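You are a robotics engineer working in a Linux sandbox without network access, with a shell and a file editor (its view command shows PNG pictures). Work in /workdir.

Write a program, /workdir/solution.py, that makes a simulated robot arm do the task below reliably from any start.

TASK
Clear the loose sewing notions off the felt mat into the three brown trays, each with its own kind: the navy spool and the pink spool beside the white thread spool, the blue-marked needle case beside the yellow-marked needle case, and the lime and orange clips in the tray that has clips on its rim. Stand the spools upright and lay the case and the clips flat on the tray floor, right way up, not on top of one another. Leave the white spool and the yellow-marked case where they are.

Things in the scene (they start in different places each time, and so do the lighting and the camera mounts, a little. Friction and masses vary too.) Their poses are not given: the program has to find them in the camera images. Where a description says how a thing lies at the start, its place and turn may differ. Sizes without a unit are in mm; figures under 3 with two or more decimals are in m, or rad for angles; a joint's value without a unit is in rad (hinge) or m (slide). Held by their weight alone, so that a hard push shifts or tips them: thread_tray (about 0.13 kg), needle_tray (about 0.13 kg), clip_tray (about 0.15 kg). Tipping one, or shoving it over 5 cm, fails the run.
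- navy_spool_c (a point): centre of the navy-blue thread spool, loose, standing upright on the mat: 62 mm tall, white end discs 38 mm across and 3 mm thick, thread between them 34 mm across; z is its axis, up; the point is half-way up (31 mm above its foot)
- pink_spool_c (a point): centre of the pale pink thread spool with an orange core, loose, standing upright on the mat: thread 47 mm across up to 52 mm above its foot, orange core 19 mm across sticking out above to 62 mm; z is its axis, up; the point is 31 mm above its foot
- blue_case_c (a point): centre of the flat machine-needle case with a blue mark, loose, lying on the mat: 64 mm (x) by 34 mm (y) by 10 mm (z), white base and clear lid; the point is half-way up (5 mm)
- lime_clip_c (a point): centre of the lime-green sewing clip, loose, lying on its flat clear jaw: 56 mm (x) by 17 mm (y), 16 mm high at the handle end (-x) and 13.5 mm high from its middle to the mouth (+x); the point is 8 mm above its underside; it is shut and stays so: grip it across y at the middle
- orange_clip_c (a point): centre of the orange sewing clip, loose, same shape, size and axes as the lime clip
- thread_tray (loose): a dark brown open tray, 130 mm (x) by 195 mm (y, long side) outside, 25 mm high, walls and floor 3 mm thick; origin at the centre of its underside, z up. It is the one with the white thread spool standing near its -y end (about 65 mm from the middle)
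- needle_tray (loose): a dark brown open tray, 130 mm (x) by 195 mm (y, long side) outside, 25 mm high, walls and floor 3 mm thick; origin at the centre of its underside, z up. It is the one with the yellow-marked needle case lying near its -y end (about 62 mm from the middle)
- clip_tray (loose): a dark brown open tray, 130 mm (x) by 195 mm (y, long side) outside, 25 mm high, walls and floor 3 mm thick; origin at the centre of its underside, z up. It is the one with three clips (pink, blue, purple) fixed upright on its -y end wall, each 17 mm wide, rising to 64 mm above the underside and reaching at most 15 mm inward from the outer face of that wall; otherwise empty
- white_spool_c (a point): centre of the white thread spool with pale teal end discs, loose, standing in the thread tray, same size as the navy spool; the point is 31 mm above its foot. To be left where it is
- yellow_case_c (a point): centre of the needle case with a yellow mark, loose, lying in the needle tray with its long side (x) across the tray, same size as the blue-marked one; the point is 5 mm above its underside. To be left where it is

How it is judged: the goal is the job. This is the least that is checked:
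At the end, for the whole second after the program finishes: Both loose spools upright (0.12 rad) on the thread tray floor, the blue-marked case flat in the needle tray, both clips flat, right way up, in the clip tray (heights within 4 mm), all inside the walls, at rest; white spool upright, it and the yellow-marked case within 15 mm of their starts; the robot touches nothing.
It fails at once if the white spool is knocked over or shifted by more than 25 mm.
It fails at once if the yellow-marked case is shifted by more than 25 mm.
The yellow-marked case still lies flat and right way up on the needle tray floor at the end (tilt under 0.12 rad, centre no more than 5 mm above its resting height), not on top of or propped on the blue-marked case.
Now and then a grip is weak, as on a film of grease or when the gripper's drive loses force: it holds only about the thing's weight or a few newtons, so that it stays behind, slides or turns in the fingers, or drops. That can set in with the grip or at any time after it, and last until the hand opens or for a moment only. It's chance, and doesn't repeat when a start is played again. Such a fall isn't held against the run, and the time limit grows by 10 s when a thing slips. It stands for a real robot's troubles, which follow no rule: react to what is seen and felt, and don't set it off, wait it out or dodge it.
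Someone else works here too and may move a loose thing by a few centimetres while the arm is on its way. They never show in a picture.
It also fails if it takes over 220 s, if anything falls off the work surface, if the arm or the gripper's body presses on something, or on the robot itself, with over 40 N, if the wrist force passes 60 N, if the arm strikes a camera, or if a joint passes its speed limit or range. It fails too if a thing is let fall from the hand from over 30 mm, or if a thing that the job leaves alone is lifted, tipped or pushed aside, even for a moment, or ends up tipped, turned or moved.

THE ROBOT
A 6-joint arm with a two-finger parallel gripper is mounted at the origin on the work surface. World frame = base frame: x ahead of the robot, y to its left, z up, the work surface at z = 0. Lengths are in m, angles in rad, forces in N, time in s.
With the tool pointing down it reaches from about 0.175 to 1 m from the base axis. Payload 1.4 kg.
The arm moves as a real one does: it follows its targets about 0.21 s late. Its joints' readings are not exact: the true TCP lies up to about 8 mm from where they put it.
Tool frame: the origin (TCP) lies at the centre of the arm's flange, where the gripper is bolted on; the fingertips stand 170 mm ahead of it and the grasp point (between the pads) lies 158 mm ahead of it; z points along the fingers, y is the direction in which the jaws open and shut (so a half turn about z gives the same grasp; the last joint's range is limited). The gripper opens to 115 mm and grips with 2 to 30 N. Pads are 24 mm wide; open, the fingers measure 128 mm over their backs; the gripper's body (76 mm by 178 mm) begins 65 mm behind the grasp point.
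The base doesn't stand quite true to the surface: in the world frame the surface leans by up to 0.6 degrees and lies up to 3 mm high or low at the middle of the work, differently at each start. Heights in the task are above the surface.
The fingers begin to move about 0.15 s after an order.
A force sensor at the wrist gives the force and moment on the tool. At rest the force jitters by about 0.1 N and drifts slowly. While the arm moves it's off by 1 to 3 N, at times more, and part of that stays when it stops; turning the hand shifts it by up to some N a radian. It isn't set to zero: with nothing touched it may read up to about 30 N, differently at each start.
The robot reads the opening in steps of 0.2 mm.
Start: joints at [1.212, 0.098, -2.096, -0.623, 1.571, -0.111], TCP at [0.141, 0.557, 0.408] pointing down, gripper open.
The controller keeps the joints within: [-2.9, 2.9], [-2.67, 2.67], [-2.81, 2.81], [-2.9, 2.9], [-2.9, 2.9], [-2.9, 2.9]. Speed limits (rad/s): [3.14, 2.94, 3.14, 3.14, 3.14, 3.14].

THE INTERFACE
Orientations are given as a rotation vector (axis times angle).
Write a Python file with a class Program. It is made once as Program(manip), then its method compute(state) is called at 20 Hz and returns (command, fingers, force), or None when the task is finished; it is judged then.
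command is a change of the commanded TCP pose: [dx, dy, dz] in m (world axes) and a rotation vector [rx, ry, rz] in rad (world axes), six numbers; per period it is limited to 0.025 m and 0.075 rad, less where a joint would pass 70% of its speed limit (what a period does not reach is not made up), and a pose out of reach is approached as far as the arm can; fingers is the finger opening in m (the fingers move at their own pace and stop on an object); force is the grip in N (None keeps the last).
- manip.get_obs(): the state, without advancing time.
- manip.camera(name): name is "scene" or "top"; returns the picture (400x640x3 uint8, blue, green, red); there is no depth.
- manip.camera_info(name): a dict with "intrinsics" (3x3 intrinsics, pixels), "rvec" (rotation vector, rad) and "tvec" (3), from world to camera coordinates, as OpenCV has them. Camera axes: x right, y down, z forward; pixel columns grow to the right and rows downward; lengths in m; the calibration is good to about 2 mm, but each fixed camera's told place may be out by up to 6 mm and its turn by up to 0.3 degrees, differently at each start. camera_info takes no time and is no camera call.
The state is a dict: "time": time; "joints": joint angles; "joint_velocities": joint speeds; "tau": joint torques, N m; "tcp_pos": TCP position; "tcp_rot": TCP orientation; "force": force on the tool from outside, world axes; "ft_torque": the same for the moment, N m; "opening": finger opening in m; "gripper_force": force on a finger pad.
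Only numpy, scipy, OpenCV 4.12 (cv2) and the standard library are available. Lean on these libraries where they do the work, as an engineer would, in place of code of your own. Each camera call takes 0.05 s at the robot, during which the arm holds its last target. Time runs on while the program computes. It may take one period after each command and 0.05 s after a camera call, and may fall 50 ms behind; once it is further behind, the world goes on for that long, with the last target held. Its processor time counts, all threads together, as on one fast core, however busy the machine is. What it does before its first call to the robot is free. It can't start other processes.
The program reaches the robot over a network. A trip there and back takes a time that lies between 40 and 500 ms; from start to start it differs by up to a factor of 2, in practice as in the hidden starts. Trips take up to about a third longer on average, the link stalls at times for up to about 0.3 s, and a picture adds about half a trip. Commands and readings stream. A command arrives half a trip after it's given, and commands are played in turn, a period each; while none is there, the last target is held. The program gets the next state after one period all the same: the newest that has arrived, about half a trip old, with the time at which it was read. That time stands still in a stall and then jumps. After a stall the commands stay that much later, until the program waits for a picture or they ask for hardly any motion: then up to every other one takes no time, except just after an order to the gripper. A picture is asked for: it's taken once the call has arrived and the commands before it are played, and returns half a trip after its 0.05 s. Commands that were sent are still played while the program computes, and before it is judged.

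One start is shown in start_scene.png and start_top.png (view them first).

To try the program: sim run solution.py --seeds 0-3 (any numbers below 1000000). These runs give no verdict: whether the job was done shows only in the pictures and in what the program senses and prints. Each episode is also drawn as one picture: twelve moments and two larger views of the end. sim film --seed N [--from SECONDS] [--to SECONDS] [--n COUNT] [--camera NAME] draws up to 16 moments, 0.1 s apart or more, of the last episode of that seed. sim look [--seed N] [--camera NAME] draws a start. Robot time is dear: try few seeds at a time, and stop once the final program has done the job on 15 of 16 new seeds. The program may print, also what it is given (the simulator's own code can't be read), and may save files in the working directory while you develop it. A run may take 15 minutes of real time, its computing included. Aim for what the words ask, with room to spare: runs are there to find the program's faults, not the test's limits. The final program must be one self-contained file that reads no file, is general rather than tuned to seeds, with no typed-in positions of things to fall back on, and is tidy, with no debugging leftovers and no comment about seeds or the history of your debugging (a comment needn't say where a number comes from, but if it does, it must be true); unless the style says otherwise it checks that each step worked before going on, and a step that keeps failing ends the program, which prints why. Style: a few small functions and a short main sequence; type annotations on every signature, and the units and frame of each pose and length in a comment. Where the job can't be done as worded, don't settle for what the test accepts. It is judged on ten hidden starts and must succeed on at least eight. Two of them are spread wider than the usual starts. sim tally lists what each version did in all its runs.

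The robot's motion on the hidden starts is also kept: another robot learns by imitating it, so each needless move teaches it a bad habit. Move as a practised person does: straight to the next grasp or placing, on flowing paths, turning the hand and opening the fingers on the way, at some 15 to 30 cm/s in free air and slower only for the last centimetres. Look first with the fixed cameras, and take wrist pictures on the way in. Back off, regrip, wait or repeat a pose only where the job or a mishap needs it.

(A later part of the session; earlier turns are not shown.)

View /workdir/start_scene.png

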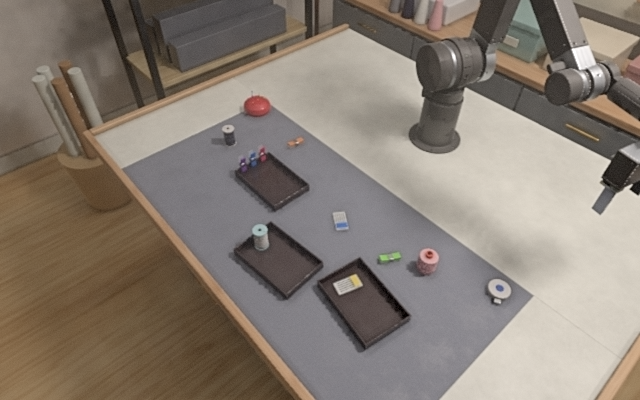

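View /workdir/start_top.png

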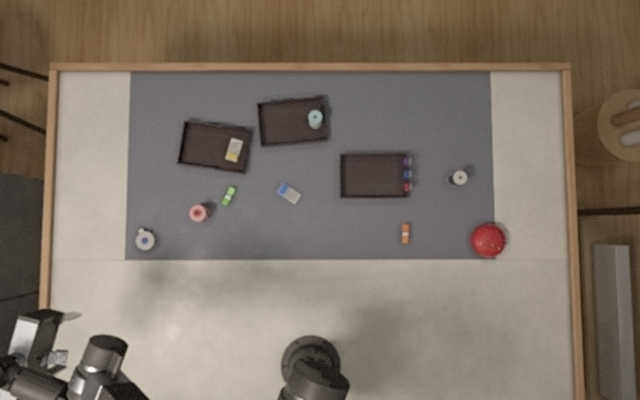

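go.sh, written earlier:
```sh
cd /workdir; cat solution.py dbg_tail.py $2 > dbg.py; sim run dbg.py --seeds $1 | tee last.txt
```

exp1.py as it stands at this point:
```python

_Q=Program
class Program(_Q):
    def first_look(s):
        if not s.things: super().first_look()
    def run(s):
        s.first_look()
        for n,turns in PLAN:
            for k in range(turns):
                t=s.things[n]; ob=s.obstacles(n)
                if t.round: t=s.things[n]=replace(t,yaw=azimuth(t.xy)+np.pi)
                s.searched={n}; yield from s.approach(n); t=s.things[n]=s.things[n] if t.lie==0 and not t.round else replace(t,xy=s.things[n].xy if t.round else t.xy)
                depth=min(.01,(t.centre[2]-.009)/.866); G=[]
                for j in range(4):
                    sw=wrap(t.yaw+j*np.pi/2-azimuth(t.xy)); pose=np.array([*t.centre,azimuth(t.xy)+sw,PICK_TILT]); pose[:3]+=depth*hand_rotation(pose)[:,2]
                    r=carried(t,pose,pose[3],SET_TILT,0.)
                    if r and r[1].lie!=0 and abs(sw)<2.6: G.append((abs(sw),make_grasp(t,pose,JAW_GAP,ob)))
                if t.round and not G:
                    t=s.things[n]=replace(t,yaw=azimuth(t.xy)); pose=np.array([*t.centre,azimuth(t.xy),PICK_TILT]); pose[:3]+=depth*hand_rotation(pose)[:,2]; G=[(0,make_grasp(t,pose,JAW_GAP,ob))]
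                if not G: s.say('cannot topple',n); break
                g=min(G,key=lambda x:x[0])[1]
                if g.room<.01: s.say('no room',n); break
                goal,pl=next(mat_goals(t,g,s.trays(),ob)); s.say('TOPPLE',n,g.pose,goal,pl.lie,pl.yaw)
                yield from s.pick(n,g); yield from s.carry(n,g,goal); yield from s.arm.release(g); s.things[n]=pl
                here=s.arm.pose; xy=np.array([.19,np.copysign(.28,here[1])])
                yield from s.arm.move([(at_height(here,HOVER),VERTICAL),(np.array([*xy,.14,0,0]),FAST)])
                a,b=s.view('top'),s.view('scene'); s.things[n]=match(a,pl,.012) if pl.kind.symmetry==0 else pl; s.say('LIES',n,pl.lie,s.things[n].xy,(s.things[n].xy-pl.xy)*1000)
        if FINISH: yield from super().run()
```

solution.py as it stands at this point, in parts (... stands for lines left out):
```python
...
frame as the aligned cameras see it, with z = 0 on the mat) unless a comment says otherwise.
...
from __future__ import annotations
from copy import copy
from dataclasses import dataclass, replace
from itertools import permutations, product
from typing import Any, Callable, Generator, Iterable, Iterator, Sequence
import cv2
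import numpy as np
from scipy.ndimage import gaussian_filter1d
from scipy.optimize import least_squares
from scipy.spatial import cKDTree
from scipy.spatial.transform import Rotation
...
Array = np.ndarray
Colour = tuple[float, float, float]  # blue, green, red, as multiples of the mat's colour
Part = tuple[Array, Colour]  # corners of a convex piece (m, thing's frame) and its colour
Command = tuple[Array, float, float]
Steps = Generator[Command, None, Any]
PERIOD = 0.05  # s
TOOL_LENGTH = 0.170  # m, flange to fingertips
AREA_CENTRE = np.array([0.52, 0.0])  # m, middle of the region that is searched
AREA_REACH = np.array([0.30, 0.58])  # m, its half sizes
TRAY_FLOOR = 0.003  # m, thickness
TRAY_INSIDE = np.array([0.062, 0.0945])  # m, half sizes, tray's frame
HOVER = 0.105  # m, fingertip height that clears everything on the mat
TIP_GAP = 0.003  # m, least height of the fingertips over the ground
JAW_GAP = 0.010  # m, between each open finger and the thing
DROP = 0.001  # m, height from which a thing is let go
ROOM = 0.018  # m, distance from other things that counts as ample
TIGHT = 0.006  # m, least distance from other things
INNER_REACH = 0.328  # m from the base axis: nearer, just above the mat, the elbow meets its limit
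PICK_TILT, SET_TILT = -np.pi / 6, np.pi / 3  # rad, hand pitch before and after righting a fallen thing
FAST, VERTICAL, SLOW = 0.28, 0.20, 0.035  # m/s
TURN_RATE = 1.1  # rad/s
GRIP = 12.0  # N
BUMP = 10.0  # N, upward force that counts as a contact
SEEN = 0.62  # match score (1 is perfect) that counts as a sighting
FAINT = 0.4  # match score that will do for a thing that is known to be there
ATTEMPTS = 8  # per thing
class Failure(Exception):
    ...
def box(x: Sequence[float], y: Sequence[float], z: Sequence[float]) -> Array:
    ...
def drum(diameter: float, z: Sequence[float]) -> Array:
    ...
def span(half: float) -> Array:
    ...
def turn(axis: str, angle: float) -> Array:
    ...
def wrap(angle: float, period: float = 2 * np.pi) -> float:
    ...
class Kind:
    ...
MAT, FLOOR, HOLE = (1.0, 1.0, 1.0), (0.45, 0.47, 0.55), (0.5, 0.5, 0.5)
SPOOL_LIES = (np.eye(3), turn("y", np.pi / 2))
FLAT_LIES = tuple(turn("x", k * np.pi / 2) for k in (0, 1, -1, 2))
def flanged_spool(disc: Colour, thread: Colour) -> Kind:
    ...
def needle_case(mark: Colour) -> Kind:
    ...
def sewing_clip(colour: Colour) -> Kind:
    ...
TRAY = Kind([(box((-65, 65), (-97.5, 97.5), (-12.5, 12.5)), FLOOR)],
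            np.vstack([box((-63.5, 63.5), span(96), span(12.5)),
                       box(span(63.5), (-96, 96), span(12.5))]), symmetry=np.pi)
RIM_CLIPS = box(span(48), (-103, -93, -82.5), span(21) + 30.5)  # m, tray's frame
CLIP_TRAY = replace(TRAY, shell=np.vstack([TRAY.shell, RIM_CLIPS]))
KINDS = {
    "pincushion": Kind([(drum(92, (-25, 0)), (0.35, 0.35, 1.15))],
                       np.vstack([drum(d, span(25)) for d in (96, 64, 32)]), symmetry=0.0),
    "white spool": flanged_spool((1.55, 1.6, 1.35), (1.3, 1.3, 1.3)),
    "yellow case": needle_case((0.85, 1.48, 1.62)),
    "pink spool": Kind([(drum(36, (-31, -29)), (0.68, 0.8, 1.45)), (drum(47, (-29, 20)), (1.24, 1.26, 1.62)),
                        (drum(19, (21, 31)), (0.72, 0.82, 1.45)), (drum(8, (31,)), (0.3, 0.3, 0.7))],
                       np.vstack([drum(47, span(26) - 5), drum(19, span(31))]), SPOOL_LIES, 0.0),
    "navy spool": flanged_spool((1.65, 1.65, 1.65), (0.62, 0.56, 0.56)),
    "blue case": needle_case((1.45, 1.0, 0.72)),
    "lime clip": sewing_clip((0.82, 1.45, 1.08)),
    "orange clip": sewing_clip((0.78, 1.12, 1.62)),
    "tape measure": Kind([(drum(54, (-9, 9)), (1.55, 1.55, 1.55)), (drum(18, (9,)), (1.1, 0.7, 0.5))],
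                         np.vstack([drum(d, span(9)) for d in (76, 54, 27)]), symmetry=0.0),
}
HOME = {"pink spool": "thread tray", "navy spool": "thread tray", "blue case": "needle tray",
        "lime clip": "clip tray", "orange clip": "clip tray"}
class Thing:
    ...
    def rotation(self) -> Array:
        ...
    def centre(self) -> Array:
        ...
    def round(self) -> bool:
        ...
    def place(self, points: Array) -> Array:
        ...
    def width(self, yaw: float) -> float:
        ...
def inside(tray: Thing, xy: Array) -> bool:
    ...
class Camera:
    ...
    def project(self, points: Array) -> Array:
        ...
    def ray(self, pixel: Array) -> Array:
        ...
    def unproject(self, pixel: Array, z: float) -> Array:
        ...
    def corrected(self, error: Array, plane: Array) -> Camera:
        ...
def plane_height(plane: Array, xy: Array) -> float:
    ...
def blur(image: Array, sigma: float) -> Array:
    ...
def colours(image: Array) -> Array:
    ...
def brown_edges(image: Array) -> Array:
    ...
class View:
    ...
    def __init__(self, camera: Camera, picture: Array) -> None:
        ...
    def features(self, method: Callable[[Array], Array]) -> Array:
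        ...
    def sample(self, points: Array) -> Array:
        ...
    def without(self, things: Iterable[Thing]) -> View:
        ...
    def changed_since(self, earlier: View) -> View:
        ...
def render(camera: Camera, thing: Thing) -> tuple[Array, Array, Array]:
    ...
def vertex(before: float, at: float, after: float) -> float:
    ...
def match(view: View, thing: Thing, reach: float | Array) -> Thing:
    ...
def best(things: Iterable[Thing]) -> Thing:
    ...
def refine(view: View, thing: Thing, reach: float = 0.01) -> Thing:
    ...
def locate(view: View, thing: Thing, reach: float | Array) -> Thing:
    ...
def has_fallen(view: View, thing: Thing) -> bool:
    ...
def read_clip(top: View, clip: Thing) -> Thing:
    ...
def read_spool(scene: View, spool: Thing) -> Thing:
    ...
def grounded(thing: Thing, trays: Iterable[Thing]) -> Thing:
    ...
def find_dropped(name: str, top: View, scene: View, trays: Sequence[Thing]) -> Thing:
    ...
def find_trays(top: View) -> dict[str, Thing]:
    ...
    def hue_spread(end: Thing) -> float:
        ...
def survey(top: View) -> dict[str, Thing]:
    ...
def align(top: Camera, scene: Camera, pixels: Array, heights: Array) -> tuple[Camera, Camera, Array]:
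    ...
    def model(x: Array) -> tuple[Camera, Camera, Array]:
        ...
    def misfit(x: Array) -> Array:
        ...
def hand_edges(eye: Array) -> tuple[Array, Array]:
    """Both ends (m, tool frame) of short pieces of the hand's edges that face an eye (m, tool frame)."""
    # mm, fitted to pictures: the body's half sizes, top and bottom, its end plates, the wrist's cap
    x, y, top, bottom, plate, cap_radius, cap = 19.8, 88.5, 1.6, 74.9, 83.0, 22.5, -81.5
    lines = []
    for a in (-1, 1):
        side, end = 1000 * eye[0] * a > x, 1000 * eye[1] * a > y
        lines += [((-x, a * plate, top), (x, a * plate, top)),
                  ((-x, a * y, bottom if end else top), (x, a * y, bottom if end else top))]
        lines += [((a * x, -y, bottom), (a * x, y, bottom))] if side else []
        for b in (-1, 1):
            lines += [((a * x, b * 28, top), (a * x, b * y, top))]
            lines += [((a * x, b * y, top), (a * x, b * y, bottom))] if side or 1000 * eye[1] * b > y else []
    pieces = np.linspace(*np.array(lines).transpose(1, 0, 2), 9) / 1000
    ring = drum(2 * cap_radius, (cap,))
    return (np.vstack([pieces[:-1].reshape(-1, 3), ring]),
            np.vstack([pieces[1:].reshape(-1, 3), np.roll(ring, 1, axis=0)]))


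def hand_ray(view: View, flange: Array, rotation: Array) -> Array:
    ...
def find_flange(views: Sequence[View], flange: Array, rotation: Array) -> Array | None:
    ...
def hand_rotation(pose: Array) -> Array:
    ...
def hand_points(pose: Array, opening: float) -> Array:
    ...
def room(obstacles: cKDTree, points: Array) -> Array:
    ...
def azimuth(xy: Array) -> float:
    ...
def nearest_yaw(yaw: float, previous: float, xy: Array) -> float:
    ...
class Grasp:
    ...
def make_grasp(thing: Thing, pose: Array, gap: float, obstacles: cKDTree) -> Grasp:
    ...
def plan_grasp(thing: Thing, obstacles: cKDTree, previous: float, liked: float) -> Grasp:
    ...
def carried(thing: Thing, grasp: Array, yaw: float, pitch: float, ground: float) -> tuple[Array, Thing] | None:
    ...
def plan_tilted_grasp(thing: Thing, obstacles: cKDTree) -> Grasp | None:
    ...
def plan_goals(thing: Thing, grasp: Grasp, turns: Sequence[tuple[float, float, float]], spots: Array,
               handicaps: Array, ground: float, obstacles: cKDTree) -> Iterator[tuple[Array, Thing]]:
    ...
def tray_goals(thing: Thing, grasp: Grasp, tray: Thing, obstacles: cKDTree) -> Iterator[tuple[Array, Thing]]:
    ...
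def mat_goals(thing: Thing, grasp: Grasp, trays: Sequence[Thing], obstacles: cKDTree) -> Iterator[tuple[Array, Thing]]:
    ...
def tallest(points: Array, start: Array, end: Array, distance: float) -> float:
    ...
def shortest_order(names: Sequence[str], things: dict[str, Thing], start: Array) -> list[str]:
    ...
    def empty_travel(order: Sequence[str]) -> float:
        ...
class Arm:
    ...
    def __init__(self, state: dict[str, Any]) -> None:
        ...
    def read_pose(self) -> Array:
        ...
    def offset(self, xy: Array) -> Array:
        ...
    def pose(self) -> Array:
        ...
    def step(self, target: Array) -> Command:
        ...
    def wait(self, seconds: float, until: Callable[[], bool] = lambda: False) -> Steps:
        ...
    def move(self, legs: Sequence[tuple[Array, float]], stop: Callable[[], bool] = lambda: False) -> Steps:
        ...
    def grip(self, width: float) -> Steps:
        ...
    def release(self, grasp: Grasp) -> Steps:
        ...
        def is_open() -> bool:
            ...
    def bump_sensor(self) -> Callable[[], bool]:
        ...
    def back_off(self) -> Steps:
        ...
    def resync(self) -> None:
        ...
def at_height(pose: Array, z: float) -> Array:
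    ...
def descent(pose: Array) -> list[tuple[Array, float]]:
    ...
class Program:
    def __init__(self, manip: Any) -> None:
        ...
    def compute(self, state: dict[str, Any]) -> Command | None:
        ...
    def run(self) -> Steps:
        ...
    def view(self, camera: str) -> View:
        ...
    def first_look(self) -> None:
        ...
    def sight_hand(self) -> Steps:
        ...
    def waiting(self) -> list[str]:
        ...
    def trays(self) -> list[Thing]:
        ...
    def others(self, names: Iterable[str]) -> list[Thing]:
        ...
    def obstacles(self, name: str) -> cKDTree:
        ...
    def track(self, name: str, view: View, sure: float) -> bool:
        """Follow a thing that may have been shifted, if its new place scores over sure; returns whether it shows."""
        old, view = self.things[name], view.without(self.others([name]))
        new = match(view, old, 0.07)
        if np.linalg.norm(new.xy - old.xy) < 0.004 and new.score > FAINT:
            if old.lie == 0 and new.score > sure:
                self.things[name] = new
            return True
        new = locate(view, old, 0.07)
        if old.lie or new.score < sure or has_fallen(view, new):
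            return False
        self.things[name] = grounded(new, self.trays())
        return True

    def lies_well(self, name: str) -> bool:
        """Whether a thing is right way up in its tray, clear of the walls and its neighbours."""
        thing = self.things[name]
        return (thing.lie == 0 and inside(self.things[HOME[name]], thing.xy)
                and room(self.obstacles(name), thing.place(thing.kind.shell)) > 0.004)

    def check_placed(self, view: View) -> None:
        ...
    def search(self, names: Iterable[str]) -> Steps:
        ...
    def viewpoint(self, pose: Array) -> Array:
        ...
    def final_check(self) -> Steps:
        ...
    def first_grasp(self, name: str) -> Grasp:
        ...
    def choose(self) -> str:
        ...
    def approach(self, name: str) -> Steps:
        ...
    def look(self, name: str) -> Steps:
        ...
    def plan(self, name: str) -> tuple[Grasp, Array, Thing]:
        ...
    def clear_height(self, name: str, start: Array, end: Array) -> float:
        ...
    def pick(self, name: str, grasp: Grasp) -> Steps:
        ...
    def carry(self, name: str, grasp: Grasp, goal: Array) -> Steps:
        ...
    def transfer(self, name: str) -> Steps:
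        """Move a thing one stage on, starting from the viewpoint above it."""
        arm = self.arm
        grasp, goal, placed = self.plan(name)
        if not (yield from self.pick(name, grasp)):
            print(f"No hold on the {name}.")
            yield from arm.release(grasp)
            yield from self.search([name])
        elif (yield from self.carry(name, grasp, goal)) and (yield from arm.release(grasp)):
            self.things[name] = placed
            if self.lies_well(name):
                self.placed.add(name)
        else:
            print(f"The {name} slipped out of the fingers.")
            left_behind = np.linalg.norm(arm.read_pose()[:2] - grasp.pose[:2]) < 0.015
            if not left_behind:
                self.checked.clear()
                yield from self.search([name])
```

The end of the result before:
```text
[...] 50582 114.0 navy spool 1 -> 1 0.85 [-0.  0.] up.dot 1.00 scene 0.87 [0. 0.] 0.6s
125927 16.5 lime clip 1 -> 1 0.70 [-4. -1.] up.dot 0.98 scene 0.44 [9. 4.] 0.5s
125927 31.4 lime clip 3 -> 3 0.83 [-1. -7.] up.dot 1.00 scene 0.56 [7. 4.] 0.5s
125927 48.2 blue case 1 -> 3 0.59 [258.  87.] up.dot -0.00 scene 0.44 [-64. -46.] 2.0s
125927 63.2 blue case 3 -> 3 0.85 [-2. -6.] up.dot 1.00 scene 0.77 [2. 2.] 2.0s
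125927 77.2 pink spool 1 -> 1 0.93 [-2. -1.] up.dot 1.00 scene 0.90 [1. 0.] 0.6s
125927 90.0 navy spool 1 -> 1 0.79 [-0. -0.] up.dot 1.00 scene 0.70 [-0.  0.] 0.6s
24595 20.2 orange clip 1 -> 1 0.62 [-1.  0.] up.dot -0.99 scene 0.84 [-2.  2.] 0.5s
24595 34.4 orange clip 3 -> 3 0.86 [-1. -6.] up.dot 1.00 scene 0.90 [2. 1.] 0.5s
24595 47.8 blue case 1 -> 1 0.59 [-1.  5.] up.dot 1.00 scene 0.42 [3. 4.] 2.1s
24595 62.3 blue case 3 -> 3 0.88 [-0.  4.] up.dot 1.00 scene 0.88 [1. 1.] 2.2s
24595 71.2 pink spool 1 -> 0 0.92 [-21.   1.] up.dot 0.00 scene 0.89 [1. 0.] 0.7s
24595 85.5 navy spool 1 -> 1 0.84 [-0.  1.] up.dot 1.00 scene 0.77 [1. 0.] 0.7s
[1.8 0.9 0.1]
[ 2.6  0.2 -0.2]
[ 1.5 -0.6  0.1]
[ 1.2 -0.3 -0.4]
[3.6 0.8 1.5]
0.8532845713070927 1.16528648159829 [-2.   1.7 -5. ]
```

```bash
cd /workdir; python3 - <<'E'
s=open('solution.py').read()
def rep(a,b):
    global s
    assert s.count(a)==1,(s.count(a),a); s=s.replace(a,b)
def between(a,b,new):
    global s
    i=s.index(a); j=s.index(b,i) if b else len(s); s=s[:i]+new+s[j:]
rep("19.8, 88.5, 1.6, 74.9, 83.0, 22.5, -81.5","19.8, 88.5, 0.6, 73.9, 83.0, 22.5, -82.5")
rep("# mm, fitted to pictures:","# mm, fitted to pictures and touches:")
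between("        old, view = self.things[name], view.without","    def lies_well",'''        old, view = self.things[name], view.without(self.others([name]))
        if old.lie and old.kind.symmetry:  # a fallen clip or case shows too poorly in one picture
            return True
        new = match(view, old, 0.07)
        if np.linalg.norm(new.xy - old.xy) < 0.004 and new.score > FAINT:
            self.things[name] = new if new.score > sure else old
            return True
        new = locate(view, old, 0.07)
        if new.score < sure or has_fallen(view, new):
            return False
        self.things[name] = grounded(replace(new, yaw=old.yaw + wrap(new.yaw - old.yaw, np.pi)) if old.lie else new,
                                     self.trays())
        return True

''')
rep('''                self.placed.add(name)
        else:''','''                self.placed.add(name)
            elif goal[4] and placed.lie == 0 and not placed.round:  # it may have been turned the wrong way
                yield from self.search([name])
        else:''')
open('solution.py','w').write(s)
s=open('exp1.py').read()
s=s.replace("        if FINISH: yield from super().run()","        yield from s.search([n for n,_ in PLAN]); yield from super().run()")
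open('exp1.py','w').write(s)
E
(echo "PLAN=[('lime clip',1),('pink spool',1),('navy spool',1)]"; cat exp1.py) > e.py; bash go.sh 3 e.py; cat last.log; (echo "PLAN=[('orange clip',2),('blue case',2)]"; cat exp1.py) > e.py; bash go.sh 5 e.py; cat last.log
```

```text
seed 3: ran (162.91 s, 4.61 s of it while the program computed)
  peaks (forces smoothed over 0.04 s; joint_speed as a share of its limit): {'wrist_N': 6.7, 'joint_speed': 0.44}; upsets: ['navy_spool was moved 25 mm at 29.4 s']
  printed:
    id 50582
    The orange clip slipped out of the fingers.
    All five things are in their trays.
seed 3 drawn, picture: /workdir/pics/film_41_3.png
1 run
== 50582
1.1 first {'needle': 0.95, 'yellow': 0.97, 'thread': 0.93, 'white ': 0.93, 'clip t': 0.8, 'pincus': 0.95, 'pink s': 0.92, 'navy s': 0.87, 'blue c': 0.91, 'lime c': 0.74, 'orange': 0.88, 'tape m': 0.71} [-0.0004  0.0155 -0.0012]
6.8 hand [-2.2 -0.9 -7.9] [ 0.1 -0.2  0.5]
6.8   (other) blue case True 0.93 [-0.4 -0.3] 0.0
6.8 track lime clip True 0.91 [1.2 1.3] 0.0
6.8 TOPPLE lime clip [ 0.4873  0.4232  0.009   0.7516 -0.5236] [0.4739 0.4004 0.0134 1.9    1.0472] 1 -2.8123889803846884
10.1   pick True op 53.4/56.0 gf 12.1
13.9   carry True
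18.7 LIES lime clip 1 [0.4742 0.3994] [0. 0.]
22.6 hand [-1.2  0.1 -4.7] [0.1 0.1 0.5]
22.6   (other) orange clip True 0.83 [ 1.4 -0.6] 0.0
22.6 track pink spool True 0.92 [0.1 0.9] 0.0
22.6 TOPPLE pink spool [ 0.566  -0.0777  0.0223 -0.1364 -0.5236] [ 0.5494 -0.0912  0.0195  1.05    1.0472] 1 1.0500000000000005
25.6   pick True op 46.7/47.0 gf 12.0
29.4   carry True
33.9 LIES pink spool 1 [ 0.5492 -0.0858] [-4.4699 -2.0735]
37.1 hand [-1.1  0.3 -5.3] [0.1 0.1 0.5]
37.1   (other) orange clip True 0.84 [-0.6 -0.2] 0.0
37.1 track navy spool True 0.95 [-11.7  22.5] 0.65
37.1 TOPPLE navy spool [ 0.4926 -0.3642  0.0223 -0.6366 -0.5236] [ 0.4862 -0.3797  0.015   0.55    1.0472] 1 0.5499999999999999
40.8   pick True op 35.1/38.0 gf 12.0
44.5   carry True
49.1 LIES navy spool 1 [ 0.4915 -0.3774] [-2.0626 -2.1971]
49.1 SEARCH ['lime clip', 'pink spool', 'navy spool']
50.9   found lime clip [0.471  0.3985] lie 2 yaw 3.62 0.0 0.64 False
50.9   found pink spool [ 0.5494 -0.0856] lie 1 yaw 1.01 0.0 0.91 False
50.9   found navy spool [ 0.4917 -0.3774] lie 1 yaw 6.89 0.0 0.86 False
55.7   (other) orange clip True 0.85 [ 0.1 -0.1] 0.0
55.7 track navy spool True 0.87 [-0.6  1.1] 0.0
55.7 plan navy spool [ 0.487 -0.379  0.01  -2.531 -0.524] room 18 -> [ 0.496 -0.367  0.027 -1.85   1.047] tray [-186. -427.] lie 0
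57.7   pick True op 33.7/38.0 gf 12.1
61.4   carry True
65.3   (other) orange clip True 0.83 [-0.2 -0.3] 0.0
65.3 track navy spool True 0.95 [0.5 6.9] -1.29
65.3 plan navy spool [ 0.494 -0.368  0.016 -1.902  0.   ] room 18 -> [ 0.67   0.055  0.02  -1.548  0.   ] tray [0. 0.] lie 0
67.3   pick True op 36.2/38.0 gf 12.0
70.5   carry True
73.6   check navy spool scene True 0.9 [-1.3 -1.8]
73.6   (other) orange clip False 0.83 [0. 0.] 0.0
73.6 track pink spool True 0.92 [1.6 1.6] 0.0
73.6 plan pink spool [ 0.548 -0.088  0.015 -2.128 -0.524] room 18 -> [ 0.552 -0.075  0.027 -1.35   1.047] tray [-120. -136.] lie 0
75.7   pick True op 46.7/47.0 gf 12.0
79.4   carry True
83.2   (other) orange clip True 0.85 [ 0.2 -0.1] 0.0
83.2 track pink spool True 0.92 [-1.3  6.9] 1.35
83.2 plan pink spool [ 0.552 -0.077  0.016 -2.014  0.   ] room 18 -> [ 0.669  0.11   0.02  -1.548  0.   ] tray [ 0. 55.] lie 0
85.5   pick True op 46.9/46.6 gf 12.0
87.8   carry True
91.2   check pink spool scene True 0.9 [-2.1  0.3]
91.2   (other) lime clip True 0.64 [0. 0.] 0.0
91.2 track blue case True 0.92 [ 0.1 -0.1] 0.0
91.2 plan blue case [ 0.391  0.246  0.003 -1.288  0.   ] room 18 -> [ 0.629  0.332  0.007 -0.099  0.   ] tray [ 0. 15.] lie 0
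93.3   pick True op 33.7/34.0 gf 12.3
95.5   carry True
99.8   check blue case scene True 0.98 [-3.3 -0.8]
99.8 track lime clip True 0.64 [0. 0.] 0.0
99.8 plan lime clip [ 0.471  0.399  0.008  2.049 -0.524] room 18 -> [0.474 0.399 0.013 1.9   1.047] tray [-172.  651.] lie 0
101.9   pick True op 56.8/56.0 gf 12.0
105.7   carry True
106.4 SEARCH ['lime clip']
110.3   found lime clip [0.4747 0.3918] lie 3 yaw 3.39 0.0 0.84 False
116.2 track lime clip True 0.84 [0. 0.] 0.0
116.2 plan lime clip [ 0.475  0.392  0.008 -1.327 -0.524] room 18 -> [0.474 0.399 0.013 1.3   1.047] tray [-172.  651.] lie 1
118.2   pick True op 55.7/56.0 gf 12.0
122.1   carry True
126.7 track lime clip True 0.0 [0. 0.] 0.0
126.7 plan lime clip [ 0.474  0.4    0.008  1.3   -0.524] room 18 -> [0.474 0.399 0.013 1.3   1.047] tray [-172.  651.] lie 0
128.7   pick True op 56.7/56.0 gf 12.0
132.6   carry True
133.3 SEARCH ['lime clip']
137.1   found lime clip [0.4711 0.3931] lie 0 yaw 5.98 0.0 0.67 False
139.6 track lime clip True 0.91 [-0.8  1.4] 0.0
139.6 plan lime clip [ 0.47   0.394  0.003 -0.308  0.   ] room 18 -> [ 0.651 -0.29   0.007  0.007  0.   ] tray [ -0. -40.] lie 0
141.6   pick True op 16.8/17.0 gf 12.0
145.7   carry True
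149.6   check lime clip scene True 0.89 [2.2 4.3]
149.6 track orange clip True 0.83 [0.2 0.1] 0.0
149.6 plan orange clip [ 0.525 -0.26   0.003 -1.442  0.   ] room 18 -> [ 0.651 -0.235  0.007  0.007  0.   ] tray [ 0. 15.] lie 0
151.6   pick True op 16.8/17.0 gf 12.0
152.6   carry False
154.4 track orange clip True 0.83 [-1.4 -0.1] 0.0
154.4 plan orange clip [ 0.523 -0.26   0.003 -1.442  0.   ] room 18 -> [ 0.651 -0.235  0.007  0.007  0.   ] tray [ 0. 15.] lie 0
156.4   pick True op 16.8/17.0 gf 12.0
158.9   carry True
161.4   check orange clip scene True 0.9 [-0.9  4.9]
161.4 end
seed 5: ran (152.9 s, 7.03 s of it while the program computed)
  peaks (forces smoothed over 0.04 s; joint_speed as a share of its limit): {'wrist_N': 6.71, 'joint_speed': 0.49}
  printed:
    id 24595
    All five things are in their trays.
seed 5 drawn, picture: /workdir/pics/film_42_5.png
1 run
== 24595
0.7 first {'needle': 0.97, 'yellow': 0.96, 'thread': 0.95, 'white ': 0.9, 'clip t': 0.83, 'pincus': 0.95, 'pink s': 0.93, 'navy s': 0.87, 'blue c': 0.94, 'lime c': 0.8, 'orange': 0.83, 'tape m': 0.43} [0.0004 0.0036 0.0068]
5.4 hand [-1.1 -1.1 -5.1] [0.4 0.7 0.9]
5.4 track orange clip True 0.78 [-0.1  0.1] 0.0
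5.4 TOPPLE orange clip [ 0.3969  0.2577  0.009  -0.8314 -0.5236] [0.4005 0.2466 0.0134 1.75   1.0472] 2 0.1792036732051048
8.5   pick True op 53.8/56.0 gf 11.6
12.3   carry True
16.4 LIES orange clip 2 [0.4007 0.2457] [0. 0.]
18.6 track orange clip True 0.0 [0. 0.] 0.0
18.6 TOPPLE orange clip [ 0.4007  0.2454  0.009   1.75   -0.5236] [0.4006 0.2462 0.0134 1.75   1.0472] 3 0.17920367320510477
23.0   pick True op 55.4/56.0 gf 12.0
26.8   carry True
30.8 LIES orange clip 3 [0.4007 0.2457] [0. 0.]
34.3 hand [-2.1 -0.2 -3.5] [0.5 0.5 0.9]
34.3   (other) navy spool True 0.93 [ 1.4 -1.1] 0.0
34.3   (other) lime clip True 0.81 [1.1 2.4] 0.0
34.3 track blue case True 0.92 [-0.8 -0. ] 0.0
34.3 TOPPLE blue case [ 0.4093 -0.164   0.009  -1.3881 -0.5236] [ 0.4052 -0.1753  0.0203 -1.6     1.0472] 1 -0.02920367320510313
37.4   pick True op 63.0/64.0 gf 12.1
41.2   carry True
45.2 LIES blue case 1 [ 0.4053 -0.1713] [0. 0.]
47.6   (other) navy spool True 0.94 [-0.2 -0.3] 0.0
47.6   (other) lime clip True 0.83 [-0.5  0. ] 0.0
47.6 track blue case True 0.0 [0. 0.] 0.0
47.6 TOPPLE blue case [ 0.4051 -0.176   0.009  -1.6    -0.5236] [ 0.4055 -0.1633  0.0134 -1.6     1.0472] 3 -0.02920367320510313
52.0   pick True op 64.1/64.0 gf 12.0
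55.8   carry True
59.8 LIES blue case 3 [ 0.4053 -0.1713] [0. 0.]
59.8 SEARCH ['orange clip', 'blue case']
61.2   found orange clip [0.3987 0.2389] lie 3 yaw 0.22 0.0 0.87 False
61.2   found blue case [ 0.4058 -0.167 ] lie 3 yaw -0.04 0.0 0.89 False
65.9   (other) navy spool True 0.94 [0.1 0.2] 0.0
65.9   (other) lime clip True 0.83 [-0.1 -0.2] 0.0
65.9 track blue case True 0.89 [0. 0.] 0.0
65.9 plan blue case [ 0.406 -0.169  0.008  1.527 -0.524] room 18 -> [ 0.408 -0.173  0.02  -0.4    1.047] tray [-213.    8.] lie 1
67.8   pick True op 63.0/64.0 gf 12.0
71.6   carry True
75.9   (other) navy spool True 0.92 [-0.2  0. ] 0.0
75.9   (other) lime clip True 0.83 [-0.1  0.1] 0.0
75.9 track blue case True 0.0 [0. 0.] 0.0
75.9 plan blue case [ 0.41  -0.173  0.008 -0.4   -0.524] room 18 -> [ 0.397 -0.168  0.013 -0.4    1.047] tray [-213.    8.] lie 0
77.8   pick True op 63.9/64.0 gf 12.0
81.6   carry True
82.2 SEARCH ['blue case']
85.6   found blue case [ 0.403  -0.1686] lie 0 yaw 4.33 0.0 0.95 False
89.7   (other) navy spool True 0.95 [ 0.  -0.3] 0.0
89.7   (other) lime clip True 0.82 [0.  0.3] 0.0
89.7 track blue case True 0.86 [-1.1 -0.8] 0.0
89.7 plan blue case [ 0.402 -0.169  0.003  1.193  0.   ] room 18 -> [ 0.617 -0.199  0.007 -0.137  0.   ] tray [ 0. 10.] lie 0
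91.6   pick True op 33.8/34.0 gf 12.0
94.0   carry True
97.1   check blue case scene True 0.95 [-2.   2.5]
97.1 track navy spool True 0.94 [ 0.2 -0. ] 0.0
97.1 plan navy spool [ 0.453 -0.345  0.016  1.193  0.   ] room 18 -> [0.546 0.287 0.02  1.504 0.   ] tray [0. 0.] lie 0
98.9   pick True op 36.2/37.9 gf 12.0
102.8   carry True
105.5   check navy spool scene True 0.84 [-0.8 -2.6]
105.5 track orange clip True 0.87 [0. 0.] 0.0
105.5 plan orange clip [ 0.399  0.239  0.008  1.792 -0.524] room 18 -> [0.401 0.246 0.013 1.75  1.047] tray [-269.  190.] lie 1
107.4   pick True op 55.4/56.0 gf 12.6
111.3   carry True
115.6 track orange clip True 0.0 [0. 0.] 0.0
115.6 plan orange clip [ 0.401  0.246  0.008  1.75  -0.524] room 18 -> [0.401 0.245 0.013 1.75  1.047] tray [-269.  190.] lie 0
117.5   pick True op 56.3/56.0 gf 12.0
121.3   carry True
121.9 SEARCH ['orange clip']
125.3   found orange clip [0.3997 0.2399] lie 0 yaw 3.29 0.0 0.81 False
129.7 track orange clip True 0.88 [-0.1  0.5] 0.0
129.7 plan orange clip [0.4   0.24  0.003 0.15  0.   ] room 18 -> [ 0.651 -0.004  0.007 -0.077  0.   ] tray [  0. -40.] lie 0
131.5   pick True op 16.8/17.0 gf 12.0
134.3   carry True
137.4   check orange clip scene True 0.94 [0.7 2.2]
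137.4   (other) pink spool True 0.85 [ 0.3 -0.1] 0.0
137.4 track lime clip True 0.83 [ 0.  -0.1] 0.0
137.4 plan lime clip [ 0.414 -0.094  0.003 -0.223  0.   ] room 18 -> [ 0.655  0.051  0.007 -0.077  0.   ] tray [ 0. 15.] lie 0
139.3   pick True op 16.8/17.0 gf 12.0
141.9   carry True
144.7   check lime clip scene True 0.92 [0.8 1.9]
144.7 track pink spool True 0.88 [ 0.3 -0. ] 0.0
144.7 plan pink spool [0.425 0.031 0.016 0.923 0.   ] room 18 -> [0.55  0.342 0.02  1.504 0.   ] tray [-0. 55.] lie 0
146.5   pick True op 46.7/47.0 gf 12.0
149.3   carry True
151.4   check pink spool scene True 0.85 [-0.8 -0.4]
151.4 end
```

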